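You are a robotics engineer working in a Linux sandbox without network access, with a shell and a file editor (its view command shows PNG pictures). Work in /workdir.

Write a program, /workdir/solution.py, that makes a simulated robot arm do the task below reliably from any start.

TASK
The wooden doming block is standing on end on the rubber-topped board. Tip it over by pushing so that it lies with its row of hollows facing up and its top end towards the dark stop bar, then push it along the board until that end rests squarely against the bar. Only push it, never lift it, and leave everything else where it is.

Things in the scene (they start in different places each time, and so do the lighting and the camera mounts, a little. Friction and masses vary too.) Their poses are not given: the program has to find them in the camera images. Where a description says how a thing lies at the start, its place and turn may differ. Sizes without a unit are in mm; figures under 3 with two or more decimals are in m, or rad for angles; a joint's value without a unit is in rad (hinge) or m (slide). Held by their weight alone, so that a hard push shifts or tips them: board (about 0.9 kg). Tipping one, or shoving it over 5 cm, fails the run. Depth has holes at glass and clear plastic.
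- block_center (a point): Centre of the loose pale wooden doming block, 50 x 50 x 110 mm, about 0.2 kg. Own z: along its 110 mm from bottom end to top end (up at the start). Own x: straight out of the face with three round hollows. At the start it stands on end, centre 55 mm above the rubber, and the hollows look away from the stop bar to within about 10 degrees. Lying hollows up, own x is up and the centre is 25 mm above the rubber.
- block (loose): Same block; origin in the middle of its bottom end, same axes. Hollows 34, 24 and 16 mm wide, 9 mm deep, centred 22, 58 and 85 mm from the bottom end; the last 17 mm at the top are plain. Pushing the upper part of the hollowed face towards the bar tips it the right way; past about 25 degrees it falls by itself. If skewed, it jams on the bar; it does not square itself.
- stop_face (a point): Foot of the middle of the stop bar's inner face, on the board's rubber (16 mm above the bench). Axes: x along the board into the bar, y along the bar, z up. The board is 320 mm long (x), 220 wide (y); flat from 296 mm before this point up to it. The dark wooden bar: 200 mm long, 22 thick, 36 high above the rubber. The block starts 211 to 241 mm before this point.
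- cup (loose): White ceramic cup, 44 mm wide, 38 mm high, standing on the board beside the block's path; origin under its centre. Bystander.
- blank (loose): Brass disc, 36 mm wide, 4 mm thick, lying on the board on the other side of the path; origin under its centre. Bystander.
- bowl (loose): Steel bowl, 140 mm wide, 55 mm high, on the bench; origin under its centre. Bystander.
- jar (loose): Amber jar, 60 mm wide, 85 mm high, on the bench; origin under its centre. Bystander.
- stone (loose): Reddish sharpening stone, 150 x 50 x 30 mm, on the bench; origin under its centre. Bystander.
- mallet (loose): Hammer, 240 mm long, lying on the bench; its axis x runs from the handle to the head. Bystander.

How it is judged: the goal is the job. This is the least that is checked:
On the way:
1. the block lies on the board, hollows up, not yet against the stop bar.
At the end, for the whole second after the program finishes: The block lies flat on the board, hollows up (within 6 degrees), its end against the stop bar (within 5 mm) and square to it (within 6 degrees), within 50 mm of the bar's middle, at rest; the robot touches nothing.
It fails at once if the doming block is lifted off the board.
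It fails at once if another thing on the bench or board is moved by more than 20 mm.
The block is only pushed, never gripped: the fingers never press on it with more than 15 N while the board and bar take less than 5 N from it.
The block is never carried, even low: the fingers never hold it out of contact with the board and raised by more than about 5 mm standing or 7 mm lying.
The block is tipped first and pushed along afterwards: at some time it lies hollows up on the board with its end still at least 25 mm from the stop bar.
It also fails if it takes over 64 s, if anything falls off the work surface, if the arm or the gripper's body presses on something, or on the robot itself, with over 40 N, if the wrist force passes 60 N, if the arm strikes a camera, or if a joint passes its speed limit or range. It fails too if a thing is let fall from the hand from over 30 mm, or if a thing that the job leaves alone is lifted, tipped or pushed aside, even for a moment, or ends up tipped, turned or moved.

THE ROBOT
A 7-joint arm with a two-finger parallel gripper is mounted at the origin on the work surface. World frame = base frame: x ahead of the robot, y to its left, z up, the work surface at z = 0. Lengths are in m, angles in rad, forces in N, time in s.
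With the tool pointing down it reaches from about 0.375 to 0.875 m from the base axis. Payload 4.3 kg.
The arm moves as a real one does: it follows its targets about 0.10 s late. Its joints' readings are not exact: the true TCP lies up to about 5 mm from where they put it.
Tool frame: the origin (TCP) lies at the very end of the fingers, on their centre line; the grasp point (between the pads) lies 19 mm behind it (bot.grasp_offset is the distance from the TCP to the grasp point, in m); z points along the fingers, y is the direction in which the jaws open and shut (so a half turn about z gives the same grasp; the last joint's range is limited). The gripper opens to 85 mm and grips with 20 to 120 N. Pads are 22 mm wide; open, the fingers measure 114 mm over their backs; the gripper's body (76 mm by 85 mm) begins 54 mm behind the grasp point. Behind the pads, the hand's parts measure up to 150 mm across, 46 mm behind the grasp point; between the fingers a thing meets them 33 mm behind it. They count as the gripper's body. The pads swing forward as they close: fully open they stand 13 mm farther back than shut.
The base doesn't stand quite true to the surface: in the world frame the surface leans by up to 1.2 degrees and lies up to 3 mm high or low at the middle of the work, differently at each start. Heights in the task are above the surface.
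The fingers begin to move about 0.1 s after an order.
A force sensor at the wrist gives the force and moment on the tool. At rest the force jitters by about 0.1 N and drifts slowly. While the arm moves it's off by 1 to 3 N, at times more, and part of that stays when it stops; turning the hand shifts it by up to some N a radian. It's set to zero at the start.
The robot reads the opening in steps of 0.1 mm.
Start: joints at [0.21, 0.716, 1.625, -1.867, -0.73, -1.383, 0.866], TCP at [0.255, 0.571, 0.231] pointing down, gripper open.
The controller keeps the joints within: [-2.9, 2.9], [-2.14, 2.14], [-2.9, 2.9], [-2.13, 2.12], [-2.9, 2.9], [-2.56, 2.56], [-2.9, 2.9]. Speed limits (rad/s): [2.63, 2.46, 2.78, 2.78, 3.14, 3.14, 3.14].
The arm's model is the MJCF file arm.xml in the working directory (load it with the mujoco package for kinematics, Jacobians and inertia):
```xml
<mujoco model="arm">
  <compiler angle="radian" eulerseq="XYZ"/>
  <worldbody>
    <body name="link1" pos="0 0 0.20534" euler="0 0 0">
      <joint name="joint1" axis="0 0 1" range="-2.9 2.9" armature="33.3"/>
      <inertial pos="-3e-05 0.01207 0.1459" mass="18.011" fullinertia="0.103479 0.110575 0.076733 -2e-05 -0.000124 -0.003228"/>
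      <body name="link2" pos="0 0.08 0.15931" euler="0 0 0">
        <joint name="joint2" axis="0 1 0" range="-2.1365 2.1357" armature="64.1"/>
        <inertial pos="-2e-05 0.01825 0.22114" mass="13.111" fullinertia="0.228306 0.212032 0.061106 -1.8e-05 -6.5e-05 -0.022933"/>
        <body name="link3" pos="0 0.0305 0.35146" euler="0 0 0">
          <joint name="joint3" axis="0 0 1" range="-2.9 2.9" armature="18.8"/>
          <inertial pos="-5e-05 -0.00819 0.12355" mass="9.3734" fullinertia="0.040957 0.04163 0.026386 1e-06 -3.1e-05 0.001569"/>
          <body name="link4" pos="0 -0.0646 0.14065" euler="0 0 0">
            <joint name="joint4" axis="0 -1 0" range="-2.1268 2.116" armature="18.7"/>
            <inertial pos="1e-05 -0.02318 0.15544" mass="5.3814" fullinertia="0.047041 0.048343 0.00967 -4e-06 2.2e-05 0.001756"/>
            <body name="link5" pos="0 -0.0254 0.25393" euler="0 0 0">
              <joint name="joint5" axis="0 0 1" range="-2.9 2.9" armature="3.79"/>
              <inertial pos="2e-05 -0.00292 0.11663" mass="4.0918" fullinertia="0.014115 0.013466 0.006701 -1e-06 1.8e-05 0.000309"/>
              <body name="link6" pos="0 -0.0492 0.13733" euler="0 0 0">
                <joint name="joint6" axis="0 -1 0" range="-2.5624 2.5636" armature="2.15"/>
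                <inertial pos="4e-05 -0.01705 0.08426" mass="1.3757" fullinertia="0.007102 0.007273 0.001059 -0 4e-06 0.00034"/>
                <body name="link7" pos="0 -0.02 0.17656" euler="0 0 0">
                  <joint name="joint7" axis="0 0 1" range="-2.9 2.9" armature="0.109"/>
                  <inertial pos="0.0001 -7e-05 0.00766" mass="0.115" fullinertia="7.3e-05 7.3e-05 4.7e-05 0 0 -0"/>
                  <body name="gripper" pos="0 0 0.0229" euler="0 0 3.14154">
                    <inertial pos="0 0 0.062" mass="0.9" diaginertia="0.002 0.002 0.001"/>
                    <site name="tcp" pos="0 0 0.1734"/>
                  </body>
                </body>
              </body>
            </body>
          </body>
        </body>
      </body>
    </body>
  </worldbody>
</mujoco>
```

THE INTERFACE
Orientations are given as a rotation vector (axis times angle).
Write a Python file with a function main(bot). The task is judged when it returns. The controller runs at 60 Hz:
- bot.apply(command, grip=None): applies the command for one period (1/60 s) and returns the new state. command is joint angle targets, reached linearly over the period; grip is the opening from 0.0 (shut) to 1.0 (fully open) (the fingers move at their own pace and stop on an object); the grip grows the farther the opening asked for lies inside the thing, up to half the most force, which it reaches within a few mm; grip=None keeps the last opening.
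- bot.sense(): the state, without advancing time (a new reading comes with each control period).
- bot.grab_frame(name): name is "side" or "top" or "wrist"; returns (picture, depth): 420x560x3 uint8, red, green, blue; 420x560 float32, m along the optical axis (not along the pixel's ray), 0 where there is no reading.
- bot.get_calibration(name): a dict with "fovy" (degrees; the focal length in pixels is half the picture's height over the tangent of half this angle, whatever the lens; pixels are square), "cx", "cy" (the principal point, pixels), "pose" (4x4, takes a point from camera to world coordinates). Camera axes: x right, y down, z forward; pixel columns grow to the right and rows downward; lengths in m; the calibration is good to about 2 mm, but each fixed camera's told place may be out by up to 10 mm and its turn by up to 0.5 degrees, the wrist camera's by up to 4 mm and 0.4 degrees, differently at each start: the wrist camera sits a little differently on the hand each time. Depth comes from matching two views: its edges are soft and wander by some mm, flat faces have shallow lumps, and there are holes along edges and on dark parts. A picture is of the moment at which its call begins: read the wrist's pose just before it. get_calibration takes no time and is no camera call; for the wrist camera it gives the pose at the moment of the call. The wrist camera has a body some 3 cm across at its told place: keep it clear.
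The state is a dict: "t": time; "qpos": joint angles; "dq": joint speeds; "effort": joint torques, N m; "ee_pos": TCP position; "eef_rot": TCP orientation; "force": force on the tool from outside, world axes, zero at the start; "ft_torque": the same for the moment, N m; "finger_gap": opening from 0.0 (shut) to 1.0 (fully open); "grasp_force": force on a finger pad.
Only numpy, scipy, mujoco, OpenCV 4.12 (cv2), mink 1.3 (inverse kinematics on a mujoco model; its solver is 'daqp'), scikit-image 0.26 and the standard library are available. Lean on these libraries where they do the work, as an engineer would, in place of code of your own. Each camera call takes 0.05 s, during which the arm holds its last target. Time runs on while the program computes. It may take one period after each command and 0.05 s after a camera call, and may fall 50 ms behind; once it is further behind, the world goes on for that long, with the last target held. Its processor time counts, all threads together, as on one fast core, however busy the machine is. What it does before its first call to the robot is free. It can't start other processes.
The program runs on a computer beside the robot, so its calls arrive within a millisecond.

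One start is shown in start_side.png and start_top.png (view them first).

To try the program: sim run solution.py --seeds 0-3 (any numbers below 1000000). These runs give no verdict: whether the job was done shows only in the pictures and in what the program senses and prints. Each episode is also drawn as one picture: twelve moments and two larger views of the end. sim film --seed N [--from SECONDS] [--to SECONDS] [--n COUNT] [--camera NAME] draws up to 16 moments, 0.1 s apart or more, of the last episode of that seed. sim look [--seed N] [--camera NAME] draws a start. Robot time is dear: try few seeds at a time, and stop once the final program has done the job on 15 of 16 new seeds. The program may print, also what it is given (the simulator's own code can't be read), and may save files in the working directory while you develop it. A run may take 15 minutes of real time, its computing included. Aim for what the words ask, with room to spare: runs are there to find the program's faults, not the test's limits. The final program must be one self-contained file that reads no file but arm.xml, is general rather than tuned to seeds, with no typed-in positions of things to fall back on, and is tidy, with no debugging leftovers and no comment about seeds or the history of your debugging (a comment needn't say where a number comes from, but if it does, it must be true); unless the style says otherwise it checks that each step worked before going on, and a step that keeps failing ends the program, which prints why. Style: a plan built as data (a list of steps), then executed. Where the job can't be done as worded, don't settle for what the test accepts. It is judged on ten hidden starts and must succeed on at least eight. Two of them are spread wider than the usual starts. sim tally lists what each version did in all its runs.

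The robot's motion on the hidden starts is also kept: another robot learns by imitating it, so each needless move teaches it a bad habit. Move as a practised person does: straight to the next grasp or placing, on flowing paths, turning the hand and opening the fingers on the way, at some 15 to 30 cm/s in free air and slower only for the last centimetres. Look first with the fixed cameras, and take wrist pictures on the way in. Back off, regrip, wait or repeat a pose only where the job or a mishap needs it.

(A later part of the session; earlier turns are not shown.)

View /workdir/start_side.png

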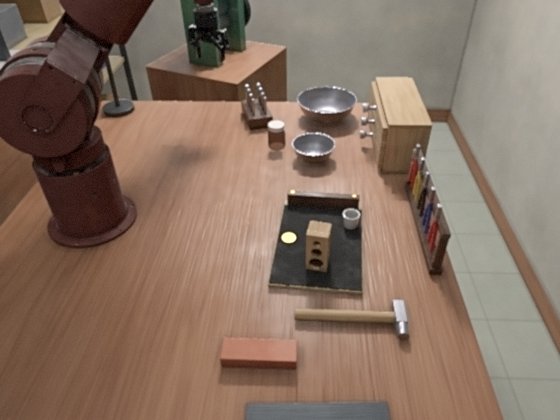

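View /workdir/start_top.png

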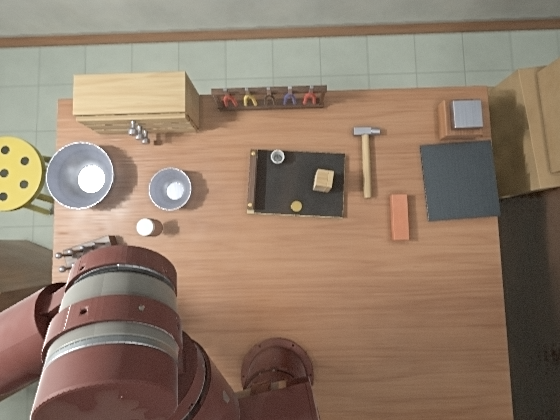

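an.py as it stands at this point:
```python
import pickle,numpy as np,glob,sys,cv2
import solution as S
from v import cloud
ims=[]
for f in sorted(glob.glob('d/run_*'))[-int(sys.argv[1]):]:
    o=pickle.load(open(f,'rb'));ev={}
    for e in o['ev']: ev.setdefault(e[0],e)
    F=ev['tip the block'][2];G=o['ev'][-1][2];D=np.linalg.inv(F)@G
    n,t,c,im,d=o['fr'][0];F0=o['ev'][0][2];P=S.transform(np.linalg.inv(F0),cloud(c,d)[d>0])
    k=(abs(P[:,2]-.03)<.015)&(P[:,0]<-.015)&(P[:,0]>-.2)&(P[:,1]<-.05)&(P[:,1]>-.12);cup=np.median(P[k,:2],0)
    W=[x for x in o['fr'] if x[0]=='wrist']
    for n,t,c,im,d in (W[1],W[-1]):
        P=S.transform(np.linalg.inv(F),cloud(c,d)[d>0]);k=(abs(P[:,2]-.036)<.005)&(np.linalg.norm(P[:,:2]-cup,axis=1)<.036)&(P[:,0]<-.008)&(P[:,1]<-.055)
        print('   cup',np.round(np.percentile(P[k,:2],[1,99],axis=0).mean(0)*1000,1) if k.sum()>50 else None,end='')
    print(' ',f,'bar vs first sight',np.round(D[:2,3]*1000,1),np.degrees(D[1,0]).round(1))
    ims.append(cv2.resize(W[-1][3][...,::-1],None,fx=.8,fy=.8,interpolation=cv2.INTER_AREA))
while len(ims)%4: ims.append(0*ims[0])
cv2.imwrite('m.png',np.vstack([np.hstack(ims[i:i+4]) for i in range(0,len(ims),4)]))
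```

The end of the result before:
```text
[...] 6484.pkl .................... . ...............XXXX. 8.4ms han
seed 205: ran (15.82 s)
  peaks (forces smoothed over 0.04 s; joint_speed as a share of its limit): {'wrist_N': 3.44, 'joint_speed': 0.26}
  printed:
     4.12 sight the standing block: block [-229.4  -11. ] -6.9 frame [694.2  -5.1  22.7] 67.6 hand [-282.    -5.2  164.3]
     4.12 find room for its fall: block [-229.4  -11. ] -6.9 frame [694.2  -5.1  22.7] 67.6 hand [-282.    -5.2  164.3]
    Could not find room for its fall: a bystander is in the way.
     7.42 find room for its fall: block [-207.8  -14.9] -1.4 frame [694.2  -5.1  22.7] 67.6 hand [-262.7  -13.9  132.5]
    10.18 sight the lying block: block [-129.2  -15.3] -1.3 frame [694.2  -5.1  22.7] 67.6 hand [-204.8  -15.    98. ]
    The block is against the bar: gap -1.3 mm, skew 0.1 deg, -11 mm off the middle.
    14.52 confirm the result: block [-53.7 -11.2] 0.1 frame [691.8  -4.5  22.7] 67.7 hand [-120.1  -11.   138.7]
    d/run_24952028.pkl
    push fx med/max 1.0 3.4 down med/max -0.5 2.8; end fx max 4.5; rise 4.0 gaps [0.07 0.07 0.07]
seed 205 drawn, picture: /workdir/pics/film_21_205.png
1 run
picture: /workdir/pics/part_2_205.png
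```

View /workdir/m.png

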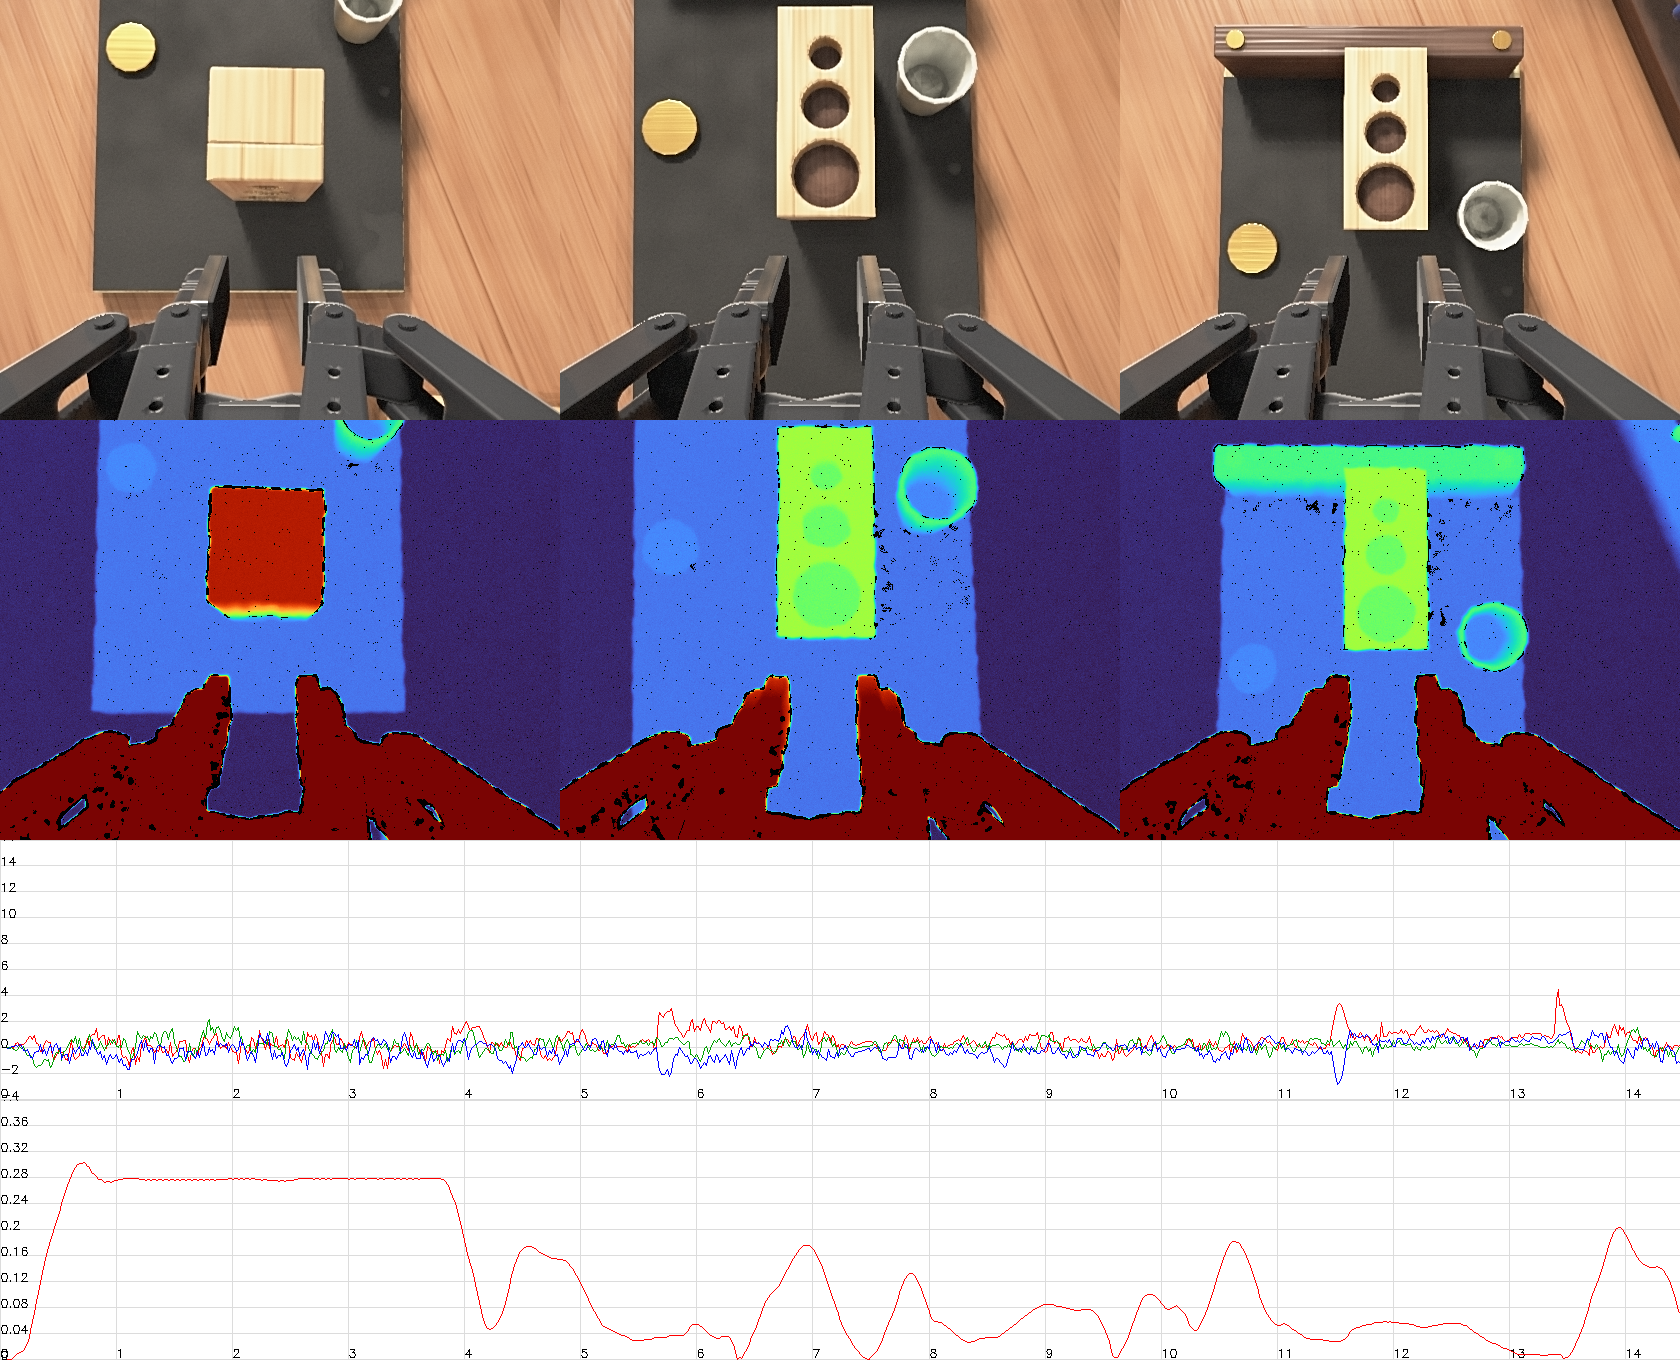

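```bash
cd /workdir; printf "\nWRIST_RADII=(.7,.83)\n" > fault.txt; cat solution.py fault.txt wrap.txt > devf.py; sim run devf.py --seeds 118 | grep -v drawn; printf "\nWRIST_RADII=(.47,.55)\n" > fault.txt; cat solution.py fault.txt wrap.txt > devf.py; sim run devf.py --seeds 126 | grep -v drawn; python show.py $(ls d/run_* | tail -1); cp m.png m2.png; python an.py 2; cat solution.py
```

View /workdir/m2.png

```text
seed 118: ran (11.75 s)
  peaks (forces smoothed over 0.04 s; joint_speed as a share of its limit): {'wrist_N': 4.34, 'joint_speed': 0.36}
  printed:
     2.87 sight the standing block: block [-225.4  -14.8] 7.0 frame [588.4 271.9  18.8] 69.4 hand [-281.2  -12.2  168.2]
     5.68 sight the lying block: block [-147.7   -3.8] 7.2 frame [588.4 271.9  18.8] 69.4 hand [-222.5  -14.4   98. ]
    The block is against the bar: gap -0.5 mm, skew 0.3 deg, 0 mm off the middle.
    10.45 confirm the result: block [-54.5  -0.1] 0.3 frame [586.9 273.   18.8] 69.5 hand [-119.7   -1.8  148.2]
    d/run_24977912.pkl
    push fx med/max 1.1 3.8 down med/max -0.7 2.9; end fx max 5.2; rise 4.7 gaps [0.07 0.07]
1 run
seed 126: ran (12.02 s)
  peaks (forces smoothed over 0.04 s; joint_speed as a share of its limit): {'wrist_N': 3.11, 'joint_speed': 0.41}
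  printed:
     3.28 sight the standing block: block [-239.5   -9.2] 8.2 frame [535.1 233.1  15.2] 122.2 hand [-295.5  -10.2  160.8]
     6.05 sight the lying block: block [-161.1    1.1] 7.6 frame [535.1 233.1  15.2] 122.2 hand [-236.5   -8.7   98. ]
    The block is against the bar: gap -1.2 mm, skew 0.2 deg, -1 mm off the middle.
    10.72 confirm the result: block [-53.8  -0.8] 0.2 frame [534.3 230.2  15.3] 122.2 hand [-121.    -1.8  148.3]
    d/run_24993357.pkl
    push fx med/max 1.1 2.7 down med/max -0.9 1.0; end fx max 3.7; rise 5.2 gaps [0.07 0.07]
1 run
   cup [-101.1  -78.8]   cup [-96.2 -77.2]  d/run_24977912.pkl bar vs first sight [0.5 1.8] 0.0
   cup [-90.2 -80.7]   cup [-89.9 -81.2]  d/run_24993357.pkl bar vs first sight [-2.1  2.2] 0.0
"""Tip the doming block onto its back and push it squarely against the stop bar.

The hand leans back with its fingers a little apart, so that the leading edges of
the two fingertips make a short straight pusher. That pusher tips the block, then
steers it like a barrow until the wrist feels the bar.

Poses are in the board frame: origin at the foot of the middle of the bar's inner
face, x into the bar, z up from the rubber. A hand pose is the position of the
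middle of the pusher, then the hand's yaw, its roll about the direction of the
push, and its lean. Units are m, rad, N and s.
"""
from collections import deque
from dataclasses import dataclass
from typing import Callable

import cv2
import mink
import mujoco
import numpy as np
from scipy.integrate import cumulative_trapezoid
from scipy.interpolate import BPoly
from scipy.optimize import least_squares
from scipy.spatial.transform import Rotation

PERIOD = 1 / 60

# The things.
BLOCK_WIDTH, BLOCK_LENGTH = 0.050, 0.110
BIG_HOLLOW_WIDTH, BIG_HOLLOW_PLACE, HOLLOW_DEPTH = 0.034, 0.022, 0.009
RUBBER_SIZE, RUBBER_HEIGHT = (0.296, 0.220), 0.016
BAR_THICKNESS, BAR_LENGTH, BAR_HEIGHT = 0.022, 0.200, 0.036
THINNEST_BYSTANDER = 0.004

# The hand and arm.
PAD_HALF_WIDTH = 0.011
PUSHER_HALF_SPAN = 0.025
OPENING = 0.026 / 0.085        # the fingertips straddle the small hollow and fit on the end face
LEAN = np.radians(20)          # only the fingertips touch, and the camera sees ahead
WRIST_LENGTH = 0.373           # from the fingertips to the wrist's bend
WRIST_RADII = (0.47, 0.83)     # the bend's comfortable distances from the base axis
MAX_ROLL = np.radians(20)
JOINT_SPEED = 1.8
STICTION = 0.0023              # lead that helps a reversing joint over its friction
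STICTION_SPEED = 0.003         # joint speed at which most of that lead is given
STICTION_FADE = 0.22           # time in which the joint's own servo takes over
ELBOW_SWIVEL = 2               # index of the joint that swings the elbow out sideways
ELBOW_RAISED = 0.6             # its preferred angle, which leaves the other joints room
ELBOW_TRAVEL = 0.35            # hand travel over which it gets most of the way there

# The motion.
FREE_SPEED, NEAR_SPEED = 0.28, 0.16
TOUCH_SPEED, TIP_SPEED, PUSH_SPEED, CREEP_SPEED = 0.035, 0.08, 0.055, 0.010
FREE_ACCELERATION, NEAR_ACCELERATION = 0.6, 0.35
RUN_IN = 0.014                 # straight approach in which the arm settles before it touches
TIP_HEIGHT = 0.098             # of the higher fingertip
TIP_ANGLE = np.radians(35)     # well past the block's balance
LANDING_MARGIN = 0.004         # room that the fallen block must have around it
AIM_HEIGHT = 0.045             # the standing block slides, and the hand's body is above its top
AIM_RUN = 0.022
PUSH_HEIGHT = 0.019            # of the lower fingertip
STEER_AHEAD = 0.035            # from the block's centre to the point that does not slip sideways
MAX_SIDESTEP = 0.12            # sideways travel towards the middle, as a share of the push
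CREEP_ZONE, OVERRUN = 0.006, 0.005   # the bar is felt for this far before and beyond its place

# A fingertip that sinks while it pushes wedges the block onto the rubber and may drag the
# board. So the fingertips slide a little up the face, and rise more if they press down.
RUN_IN_CLIMB = 0.0015          # over the run-in, and once more just after touching
PUSH_SLOPE = 0.04
RELIEF_FORCE = 1.0             # downward force beyond which the hand rises
RELIEF_RATE = 0.002            # its speed for each further newton
MAX_RELIEF = 0.005

# The forces.
RUBBER_FRICTION = 0.7          # rough share of a downward force that is felt as drag
SLIDING_FORCES = (0.8, 1.6)    # believable drag of the free block
BAR_FORCE = 1.3                # rise over that drag which means the bar
CRASH_FORCE = 20.0

# What counts as done.
MAX_GAP, MAX_SKEW, MAX_OFFSET = 0.003, np.radians(3.5), 0.047
MAX_TRIES = 3


class StepFailed(Exception):
    """A step's check did not pass."""


class Abort(Exception):
    """There is no sense in going on."""


# ---------------------------------------------------------------- geometry

def turn(yaw):
    return np.array([[np.cos(yaw), -np.sin(yaw)], [np.sin(yaw), np.cos(yaw)]])


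def level_frame(origin, yaw=0.0):
    frame = np.eye(4)
    frame[:2, :2] = turn(yaw)
    frame[:3, 3] = origin
    return frame


def transform(frame, points):
    return points @ frame[:3, :3].T + frame[:3, 3]


@dataclass
class Footprint:
    """A rectangle seen from above; its own x points along yaw."""
    centre: np.ndarray
    yaw: float

    def local(self, xy):
        return (xy - self.centre) @ turn(self.yaw)

    def ahead(self, distance):
        return self.centre + distance * turn(self.yaw)[:, 0]

    def outside(self, xy, size):
        """How far points lie outside the outline; negative inside."""
        return (np.abs(self.local(xy)) - np.divide(size, 2)).max(axis=-1)


def bezier(*controls):
    return BPoly(np.array(controls)[:, None], [0, 1])(np.linspace(0, 1, 200))


def moved(pose, dx=0.0, dy=0.0, dz=0.0):
    return pose + [dx, dy, dz, 0, 0, 0]


def schedule(legs, start_speed, end_speed, acceleration):
    """One pose per control period along legs of (path, top speed), slowing for bends."""
    path = np.vstack([poses for poses, _ in legs])
    speed = np.concatenate([np.broadcast_to(top, len(poses)) for poses, top in legs])
    keep = np.r_[True, np.linalg.norm(np.diff(path[:, :3], axis=0), axis=1) > 1e-7]
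    path, speed = path[keep], speed[keep]
    steps = np.diff(path[:, :3], axis=0)
    lengths = np.linalg.norm(steps, axis=1)
    bends = np.linalg.norm(np.diff(steps / lengths[:, None], axis=0), axis=1) / lengths[1:]
    cornering = np.maximum(np.sqrt(acceleration / (bends + 1e-9)), TOUCH_SPEED)
    speed[1:-1] = np.minimum(speed[1:-1], cornering)
    speed[0], speed[-1] = start_speed, end_speed
    gain = 2 * acceleration * np.r_[0, np.cumsum(lengths)]
    squared = np.minimum.accumulate(speed ** 2 - gain) + gain
    squared = np.minimum.accumulate((squared + gain)[::-1])[::-1] - gain
    speed = np.sqrt(np.maximum(squared, 0))
    times = np.r_[0, np.cumsum(2 * lengths / (speed[1:] + speed[:-1]))]
    ticks = np.linspace(0, times[-1], int(np.ceil(times[-1] / PERIOD)) + 1)[1:]
    return np.column_stack([np.interp(ticks, times, column) for column in path.T])


# ---------------------------------------------------------------- vision

def grab_points(bot, camera):
    """The camera's depth picture as world points, NaN where there is no reading."""
    calibration = bot.get_calibration(camera)
    _, depth = bot.grab_frame(camera)
    height, width = depth.shape
    focal = height / 2 / np.tan(np.radians(calibration["fovy"]) / 2)
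    depth = np.where(depth > 0, depth, np.nan)
    across = (np.arange(width) - calibration["cx"]) / focal
    down = (np.arange(height)[:, None] - calibration["cy"]) / focal
    return cv2.transform(np.dstack([across * depth, down * depth, depth]), calibration["pose"][:3])


def in_frame(frame, points):
    return cv2.transform(points, np.linalg.inv(frame)[:3])


def largest_patch(mask, what, thinnest=3):
    """The largest connected part of a mask, without specks and thin strands."""
    mask = cv2.medianBlur(mask.astype(np.uint8), 3)
    mask = cv2.morphologyEx(mask, cv2.MORPH_OPEN, np.ones((thinnest, thinnest), np.uint8))
    count, labels, stats, _ = cv2.connectedComponentsWithStats(mask)
    if count < 2:
        raise StepFailed(f"cannot see {what}")
    return labels == 1 + np.argmax(stats[1:, cv2.CC_STAT_AREA])


def fit_rectangle(outline, size, guess, what):
    """Fit a rectangle of known size to outline points, which soft depth edges may shrink a little."""
    def misfit(unknowns):
        x, y, yaw, shrinkage = unknowns
        return np.r_[Footprint(np.array([x, y]), yaw).outside(outline, size) + shrinkage, shrinkage]

    fit = least_squares(misfit, [*guess.centre, guess.yaw, 0.0], loss="cauchy", f_scale=0.002,
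                        x_scale=[1, 1, 20, 1], max_nfev=30)
    if abs(fit.x[3]) > 0.009 or np.median(np.abs(fit.fun)) > 0.005:
        raise StepFailed(f"what was taken for {what} has the wrong shape")
    return Footprint(fit.x[:2], fit.x[2])


def fit_footprint(points, patch, size, what):
    """The rectangle of known size that a patch of the picture shows, with the least yaw that fits."""
    contours, _ = cv2.findContours(patch.astype(np.uint8), cv2.RETR_EXTERNAL, cv2.CHAIN_APPROX_NONE)
    columns, rows = contours[0][:, 0].T
    inside = (rows > 2) & (rows < patch.shape[0] - 3) & (columns > 2) & (columns < patch.shape[1] - 3)
    outline = points[rows[inside], columns[inside], :2]
    outline = outline[np.isfinite(outline[:, 0])]
    if len(outline) < 20:
        raise StepFailed(f"too little of {what} is in view")
    centre, sides, angle = cv2.minAreaRect(outline.astype(np.float32))
    yaw = np.radians(angle) + np.pi / 2 * ((sides[1] > sides[0]) != (size[1] > size[0]))
    symmetry = np.pi / 2 if size[0] == size[1] else np.pi
    guess = Footprint(np.array(centre), (yaw + symmetry / 2) % symmetry - symmetry / 2)
    return fit_rectangle(outline, size, guess, what)


def find_bench(points):
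    """A frame that lies in the bench top, from world points."""
    points = points[::4, ::4].reshape(-1, 3)
    radius = np.hypot(points[:, 0], points[:, 1])
    points = points[(radius > 0.25) & (radius < 0.9) & (np.abs(points[:, 2]) < 0.04)]
    design = np.column_stack([points[:, :2], np.ones(len(points))])
    plane = np.array([0, 0, np.median(points[:, 2])])
    for tolerance in (0.015, 0.010, 0.006, 0.005):
        near = np.abs(design @ plane - points[:, 2]) < tolerance
        plane = np.linalg.lstsq(design[near], points[near, 2], rcond=None)[0]
    frame = level_frame([0, 0, plane[2]])
    frame[:3, :3] = Rotation.from_rotvec([plane[1], -plane[0], 0]).as_matrix()
    return frame


def find_board(points):
    """The board frame, from points in the bench frame."""
    height = points[..., 2]
    patch = largest_patch(np.abs(height - RUBBER_HEIGHT) < 0.008, "the board", thinnest=7)
    rubber = fit_footprint(points, patch, RUBBER_SIZE, "the board")
    along, across = rubber.local(points[np.abs(height - RUBBER_HEIGHT - BAR_HEIGHT) < 0.010][:, :2]).T
    at_an_end = np.abs(np.abs(along) - (RUBBER_SIZE[0] + BAR_THICKNESS) / 2) < 0.020
    bar = along[at_an_end & (np.abs(across) < 0.4 * BAR_LENGTH)]
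    if len(bar) < 40:
        raise StepFailed("cannot see the stop bar")
    end = np.sign(np.median(bar))
    face = np.median(bar[bar * end > 0]) - end * BAR_THICKNESS / 2
    return level_frame([*rubber.ahead(face), RUBBER_HEIGHT], rubber.yaw + np.pi * (end < 0))


def find_board_edges(points, guess, rubber_level):
    """The rubber's footprint, from the board's sides near where they are expected."""
    sides = points[np.abs(points[..., 2] - rubber_level + RUBBER_HEIGHT / 2) < RUBBER_HEIGHT / 4][:, :2]
    sides = sides[np.abs(guess.outside(sides, RUBBER_SIZE)) < 0.022]
    if len(sides) < 100:
        raise StepFailed("cannot see the board's edges")
    return fit_rectangle(sides, RUBBER_SIZE, guess, "the board's edges")


def find_top_face(points, region, height, slack, size, what):
    """Footprint and true height of a level face that lies within `slack` of a height."""
    z = points[..., 2]
    top = np.nanmedian(z[largest_patch(region & (np.abs(z - height) < slack), what)])
    return fit_footprint(points, largest_patch(region & (np.abs(z - top) < 0.005), what), size, what), top


def over_board(points):
    x, y = points[..., 0], points[..., 1]
    return (x > -RUBBER_SIZE[0] - 0.02) & (x < 0.02) & (np.abs(y) < RUBBER_SIZE[1] / 2)


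def spot_block(points):
    """Roughly where the block stands; from afar its outline is too ragged to tell its yaw."""
    top = largest_patch(over_board(points) & (np.abs(points[..., 2] - BLOCK_LENGTH) < 0.012), "the block")
    near, far = np.nanpercentile(points[top][:, :2], [5, 95], axis=0)
    if np.abs(far - near - BLOCK_WIDTH).max() > BLOCK_WIDTH / 2:
        raise StepFailed("what was taken for the block has the wrong size")
    return Footprint((near + far) / 2, 0.0)


def find_block(points, standing):
    """The block's footprint and the height of its upper face."""
    region = over_board(points)
    if standing:
        return find_top_face(points, region, BLOCK_LENGTH, 0.025, (BLOCK_WIDTH, BLOCK_WIDTH), "the standing block")
    return find_top_face(points, region, BLOCK_WIDTH, 0.007, (BLOCK_LENGTH, BLOCK_WIDTH), "the lying block")


def landing_is_clear(points, block):
    """Whether the rubber is bare, as far as can be seen, where the standing block will come down."""
    z = cv2.medianBlur(np.nan_to_num(points[..., 2]).astype(np.float32), 5)
    at_block = cv2.dilate((z > 0.7 * BLOCK_LENGTH).astype(np.uint8), np.ones((17, 17), np.uint8)) > 0
    landing = Footprint(block.ahead((BLOCK_WIDTH + BLOCK_LENGTH) / 2 + 2 * LANDING_MARGIN), block.yaw)
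    zone = landing.outside(points[::2, ::2, :2], (BLOCK_LENGTH, BLOCK_WIDTH)) < LANDING_MARGIN
    heights = z[::2, ::2][zone & ~at_block[::2, ::2]]
    return len(heights) == 0 or np.sum(heights > np.median(heights) + 0.6 * THINNEST_BYSTANDER) < 5


def big_hollow_shows(points, block, top):
    """Whether the widest hollow faces up at the lying block's near end."""
    offset = points[::2, ::2, :2] - block.ahead(BIG_HOLLOW_PLACE - BLOCK_LENGTH / 2)
    heights = points[::2, ::2, 2][np.linalg.norm(offset, axis=-1) < 0.8 * BIG_HOLLOW_WIDTH / 2]
< truncated lines 316-352 >
...   ]
        self.configuration = mink.Configuration(model)
        self.state = bot.sense()
        self.configuration.update(self.state["qpos"])
        self.pusher = np.array([PAD_HALF_WIDTH, 0.0, 0.0])
        self.frame = self.pose = None
        self.velocity = np.zeros(3)
        self.friction_taken_up = np.zeros(model.nv)

    def set_frame(self, frame):
        """Take a new board frame and restate the commanded pose in it."""
        self.frame = frame
        tcp = np.linalg.inv(frame) @ self.configuration.get_transform_frame_to_world("tcp", "site").as_matrix()
        angles = (Rotation.from_matrix(tcp[:3, :3]) * self.POINT_DOWN).as_euler("ZXY")
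        self.pose = np.r_[transform(tcp, self.pusher), angles]

    def base(self):
        """Where the base axis stands."""
        return np.linalg.inv(self.frame)[:2, 3]

    def pressing(self):
        """The force that the hand exerts."""
        return -self.state["force"] @ self.frame[:3, :3]

    def look(self):
        """Wrist picture: board-frame points without the hand, and all points in the tool frame."""
        state = self.bot.sense()
        tool = level_frame(state["ee_pos"])
        tool[:3, :3] = Rotation.from_rotvec(state["eef_rot"]).as_matrix()
        points = grab_points(self.bot, "wrist")
        scene, in_tool = in_frame(self.frame, points), in_frame(tool, points)
        scene[(in_tool[..., 2] < 0.010) & (in_tool[..., 0] < 0.020)] = np.nan
        return scene, in_tool

    def command(self, pose):
        tcp = np.eye(4)
        tcp[:3, :3] = (Rotation.from_euler("ZXY", pose[3:]) * self.POINT_DOWN).as_matrix()
        tcp[:3, 3] = pose[:3] - tcp[:3, :3] @ self.pusher
        self.task.set_target(mink.SE3.from_matrix(self.frame @ tcp))
        travel = pose[:3] - self.pose[:3]
        posture = self.configuration.q
        posture[ELBOW_SWIVEL] += (ELBOW_RAISED - posture[ELBOW_SWIVEL]) * np.linalg.norm(travel) / ELBOW_TRAVEL
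        self.posture.set_target(posture)
        rates = mink.solve_ik(self.configuration, [self.task, self.posture], PERIOD, "daqp",
                              damping=1e-7, limits=self.limits)
        self.configuration.integrate_inplace(rates, PERIOD)
        if np.linalg.norm(self.task.compute_error(self.configuration)[:3]) > 0.01:
            raise Abort("the arm cannot follow the path")
        lead = STICTION * np.tanh(rates / STICTION_SPEED) - self.friction_taken_up
        self.friction_taken_up += lead * PERIOD / STICTION_FADE
        self.state = self.bot.apply(self.configuration.q + lead, OPENING)
        self.pose, self.velocity = pose, travel / PERIOD
        if np.linalg.norm(self.state["force"]) > CRASH_FORCE:
            raise Abort("the hand ran into something")

    def poses_along(self, legs, end_speed=0.0, acceleration=NEAR_ACCELERATION):
        return schedule(legs, np.linalg.norm(self.velocity), end_speed, acceleration)

    def follow(self, legs, end_speed=0.0, acceleration=NEAR_ACCELERATION):
        """Run on from the present speed along the legs; returns the forces felt on the way."""
        forces = []
        for pose in self.poses_along(legs, end_speed, acceleration):
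            self.command(pose)
            forces.append(self.pressing())
        return np.array(forces)

    def hold(self, seconds):
        for _ in range(round(seconds / PERIOD)):
            self.command(self.pose)

    def coasting(self, seconds):
        """Where the present velocity leads: a control point that avoids a kink in the path."""
        return moved(self.pose, *(seconds * self.velocity))


# ---------------------------------------------------------------- the steps

class Job:
    """The steps of the task, and what has been seen so far."""

    def __init__(self, bot):
        self.bot = bot
        self.arm = Arm(bot)
        self.cameras = deque(["top", "side"])
        self.block = None
        self.landing_clear = False
        self.roll = 0.0
        self.stagger = 0.0     # how far the roll puts each fingertip above or below the pusher's middle
        self.idle_force = np.zeros(3)

    def hand_pose(self, block, ahead, height):
        """The pusher square to the block, on its centre line, `ahead` of its centre."""
        return np.r_[block.ahead(ahead), height, block.yaw, self.roll, -LEAN]

    def locate(self, block, bar_face, rubber_level=0.0):
        """Move the board frame to where the bar's face was found, and keep the block in it."""
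        self.arm.set_frame(self.arm.frame @ level_frame([*bar_face.centre, rubber_level], bar_face.yaw))
        self.block = Footprint(bar_face.local(block.centre), block.yaw - bar_face.yaw)

    def choose_roll(self):
        """Roll the hand no more than keeps the wrist at a comfortable distance from the base."""
        rolls = np.array(sorted(np.linspace(-MAX_ROLL, MAX_ROLL, 21), key=abs))
        wrists = WRIST_LENGTH * np.column_stack([np.full_like(rolls, -np.sin(LEAN)), -np.cos(LEAN) * np.sin(rolls)])
        strain = 0.0
        for place in (self.block.ahead(-BLOCK_WIDTH), np.array([-BLOCK_LENGTH, 0.0])):
            radii = np.linalg.norm(place + wrists - self.arm.base(), axis=1)
            strain = np.maximum(strain, np.abs(radii - np.clip(radii, *WRIST_RADII)))
        self.roll = rolls[np.argmin(strain)]
        self.stagger = PUSHER_HALF_SPAN * abs(np.sin(self.roll))

    def approach(self, face, height):
        """Sweep down behind a face of the block and run straight in to touch it."""
        arm = self.arm
        turning, near, touch = (self.hand_pose(self.block, face - back, height - RUN_IN_CLIMB * back / RUN_IN)
                                for back in (RUN_IN + 0.018, RUN_IN, 0.0))
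        forces = arm.follow([(bezier(arm.pose, arm.coasting(0.2), turning, near), NEAR_SPEED),
                             (np.linspace(near, touch, 20), TOUCH_SPEED)], end_speed=TOUCH_SPEED)
        self.idle_force = np.median(forces[-40:], axis=0)

    def steering_track(self, face, height, run):
        """Pusher poses that bring the block square, and nearer the middle, within a run along x."""
        x0, y0 = self.block.ahead(STEER_AHEAD)
        along = np.linspace(0, run, 100)
        ease = (1 - np.cos(np.pi * along / run)) / 2
        yaws = self.block.yaw * (1 - ease)
        sideways = y0 + cumulative_trapezoid(np.tan(yaws), along, initial=0)
        sideways -= ease * np.clip(sideways[-1], -MAX_SIDESTEP * run, MAX_SIDESTEP * run)
        heights = height + RUN_IN_CLIMB * np.tanh(along / RUN_IN) + PUSH_SLOPE * along
        return np.array([self.hand_pose(Footprint(np.array([x, y]), yaw), face - STEER_AHEAD, z)
                         for x, y, z, yaw in zip(x0 + along, sideways, heights, yaws)])

    def slide(self, legs, bar_from=np.inf):
        """Push along the legs without bearing down; once past x = bar_from, stop at the feel of the bar."""
        arm = self.arm
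        relief, drags = 0.0, []
        for pose in arm.poses_along(legs):
            arm.command(moved(pose, dz=relief))
            forward, _, upward = arm.pressing() - self.idle_force
            relief = min(relief + RELIEF_RATE * PERIOD * max(-upward - RELIEF_FORCE, 0), MAX_RELIEF)
            drags.append(forward - RUBBER_FRICTION * max(-upward, 0))
            if pose[0] > bar_from and min(drags[-2:]) > np.clip(np.median(drags), *SLIDING_FORCES) + BAR_FORCE:
                return

    def pause(self):
        self.arm.hold(0.3)

    def survey(self):
        """Find the board, the bar and the standing block with a fixed camera."""
        points = grab_points(self.bot, self.cameras[0])
        bench = find_bench(points)
        frame = bench @ find_board(in_frame(bench, points))
        self.block = spot_block(in_frame(frame, points))
        self.arm.set_frame(frame)
        self.choose_roll()

    def switch_camera(self):
        self.cameras.rotate()

    def reach(self):
        """Swing round the base and over the block, and start down behind it."""
        arm = self.arm
        above = self.hand_pose(self.block, -BLOCK_WIDTH / 2 - 0.010, BLOCK_LENGTH + 0.100)
        behind = self.hand_pose(self.block, -BLOCK_WIDTH / 2 - 0.030, BLOCK_LENGTH + 0.050)
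        path = bezier(arm.pose, (arm.pose + above) / 2, above, behind)
        # Bow the path out to an arc, or the elbow would have to fold up completely.
        spokes = path[:, :2] - arm.base()
        radii = np.linalg.norm(spokes, axis=1)
        swept = np.arctan2(spokes @ [-spokes[0, 1], spokes[0, 0]], spokes @ spokes[0])
        arc = radii[0] + (radii[-1] - radii[0]) * swept / swept[-1]
        path[:, :2] = arm.base() + spokes * (arc / radii)[:, None]
        arm.follow([(path, FREE_SPEED)], end_speed=0.08, acceleration=FREE_ACCELERATION)

    def sight_standing(self):
        """See block, board and fingertips in one picture, which takes out the cameras' mounting errors."""
        scene, in_tool = self.arm.look()
        block, top = find_block(scene, standing=True)
        expected = Footprint(block.centre - self.block.centre - [RUBBER_SIZE[0] / 2, 0], 0.0)
        rubber = find_board_edges(scene, expected, top - BLOCK_LENGTH)
        self.arm.pusher = find_pusher(in_tool)
        self.landing_clear = landing_is_clear(scene, block)
        self.locate(block, Footprint(rubber.ahead(RUBBER_SIZE[0] / 2), rubber.yaw), top - BLOCK_LENGTH)

    def check_landing(self):
        if not self.landing_clear:
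            raise StepFailed("a bystander is in the way")

    def aim(self):
        """Slide the standing block square with a low push, rise behind it and see it again."""
        arm, face, height = self.arm, -BLOCK_WIDTH / 2, AIM_HEIGHT + self.stagger
        self.approach(face, height)
        self.slide([(self.steering_track(face, height, AIM_RUN), TOUCH_SPEED)])
        back = moved(arm.pose, dx=-0.03)
        arm.follow([(bezier(arm.pose, back, moved(back, dz=BLOCK_LENGTH + 0.02 - height)), NEAR_SPEED)])
        scene, _ = arm.look()
        self.block, _ = find_block(scene, standing=True)
        self.landing_clear = landing_is_clear(scene, self.block)

    def tip(self):
        """Push the top of the block along its arc about the far bottom edge."""
        height = TIP_HEIGHT - self.stagger
        arc = np.array([
            self.hand_pose(self.block, BLOCK_WIDTH / 2 - BLOCK_WIDTH * np.cos(a) + height * np.sin(a),
                           BLOCK_WIDTH * np.sin(a) + height * np.cos(a))
            for a in np.linspace(0, TIP_ANGLE, 60)])
        self.approach(-BLOCK_WIDTH / 2, height)
        self.arm.follow([(arc, np.interp(np.linspace(0, 1, len(arc)), [0, 0.3], [TOUCH_SPEED, TIP_SPEED]))])

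    def draw_back(self):
        """Start back towards the bottom end while the block falls and settles."""
        over = self.hand_pose(self.block, BLOCK_WIDTH / 2 - 0.012, BLOCK_LENGTH + 0.004)
        back = self.hand_pose(self.block, BLOCK_WIDTH / 2 - 0.022, BLOCK_LENGTH - 0.012)
        self.arm.follow([(bezier(self.arm.pose, over, back), TIP_SPEED)], end_speed=0.07)

    def sight_lying(self):
        """See that the block lies along the board with its hollows up, and where."""
        scene, _ = self.arm.look()
        self.block, top = find_block(scene, standing=False)
        if abs(self.block.yaw) > np.radians(35):
            raise StepFailed("it lies across the board")
        if not big_hollow_shows(scene, self.block, top):
            raise StepFailed("its hollows do not face up")

    def tip_if_standing(self):
        try:
            self.block, _ = find_block(self.arm.look()[0], standing=True)
        except StepFailed:
            return
        self.tip()
        self.draw_back()

    def push(self):
        """Come down to the bottom end, steer the block square, and creep on until the bar is felt."""
        face, height = -BLOCK_LENGTH / 2, PUSH_HEIGHT + self.stagger
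        gap = -self.block.ahead(BLOCK_LENGTH / 2)[0]
        track = self.steering_track(face, height, run=max(gap - CREEP_ZONE, 0.002))
        speeds = np.interp(np.linspace(0, 1, len(track)), [0, 0.2, 0.8, 1],
                           [TOUCH_SPEED, PUSH_SPEED, PUSH_SPEED, 2 * CREEP_SPEED])
        creep = CREEP_ZONE + OVERRUN
        farthest = moved(track[-1], dx=creep, dz=PUSH_SLOPE * creep)
        self.approach(face, height)
        self.slide([(track, speeds), (np.linspace(track[-1], farthest, 20), CREEP_SPEED)], bar_from=track[-1, 0])
        self.block = Footprint(self.arm.pose[:2] + [BLOCK_LENGTH / 2, 0], 0.0)

    def withdraw(self):
        """Ease off the block and rise to where the camera sees the bar."""
        pose = self.arm.pose
        path = bezier(pose, moved(pose, dx=-0.018), moved(pose, dx=-0.018, dz=0.03), moved(pose, dx=-0.010, dz=0.115))
        self.arm.follow([(path, NEAR_SPEED)], acceleration=FREE_ACCELERATION)

    def inspect(self):
        """See that the block's end is squarely against the bar."""
        scene, _ = self.arm.look()
        block, _ = find_block(scene, standing=False)
        bar = find_bar(scene)
        self.locate(block, Footprint(bar.ahead(-BAR_THICKNESS / 2), bar.yaw))
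        (end, offset), skew = self.block.ahead(BLOCK_LENGTH / 2), self.block.yaw
        report = f"gap {-end * 1000:.1f} mm, skew {np.degrees(skew):.1f} deg, {offset * 1000:.0f} mm off the middle"
        if -end > MAX_GAP or abs(skew) > MAX_SKEW:
            raise StepFailed(report)
        if abs(offset) > MAX_OFFSET:
            raise Abort(f"the block ended too far to one side: {report}")
        print(f"The block is against the bar: {report}.")


# ---------------------------------------------------------------- the plan

@dataclass
class Step:
    name: str
    action: Callable[[Job], None]
    remedy: tuple = ()         # actions to take before a failed step is tried again


PLAN = [
    Step("survey the board", Job.survey, remedy=(Job.switch_camera,)),
    Step("reach behind the block", Job.reach),
    Step("sight the standing block", Job.sight_standing, remedy=(Job.pause,)),
    Step("find room for its fall", Job.check_landing, remedy=(Job.aim,)),
    Step("tip the block", Job.tip),
    Step("draw back", Job.draw_back),
    Step("sight the lying block", Job.sight_lying, remedy=(Job.pause, Job.tip_if_standing)),
    Step("push it to the bar", Job.push),
    Step("withdraw", Job.withdraw),
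    Step("confirm the result", Job.inspect, remedy=(Job.push, Job.withdraw)),
]


def execute(step, job):
    for attempt in range(MAX_TRIES):
        try:
            for action in step.remedy if attempt else ():
                action(job)
            step.action(job)
            return
        except StepFailed as reason:
            print(f"Could not {step.name}: {reason}.")
    raise Abort(f"the step '{step.name}' keeps failing")


def main(bot):
    job = Job(bot)
    try:
        for step in PLAN:
            execute(step, job)
    except Abort as reason:
        print(f"Stopped: {reason}.")
```

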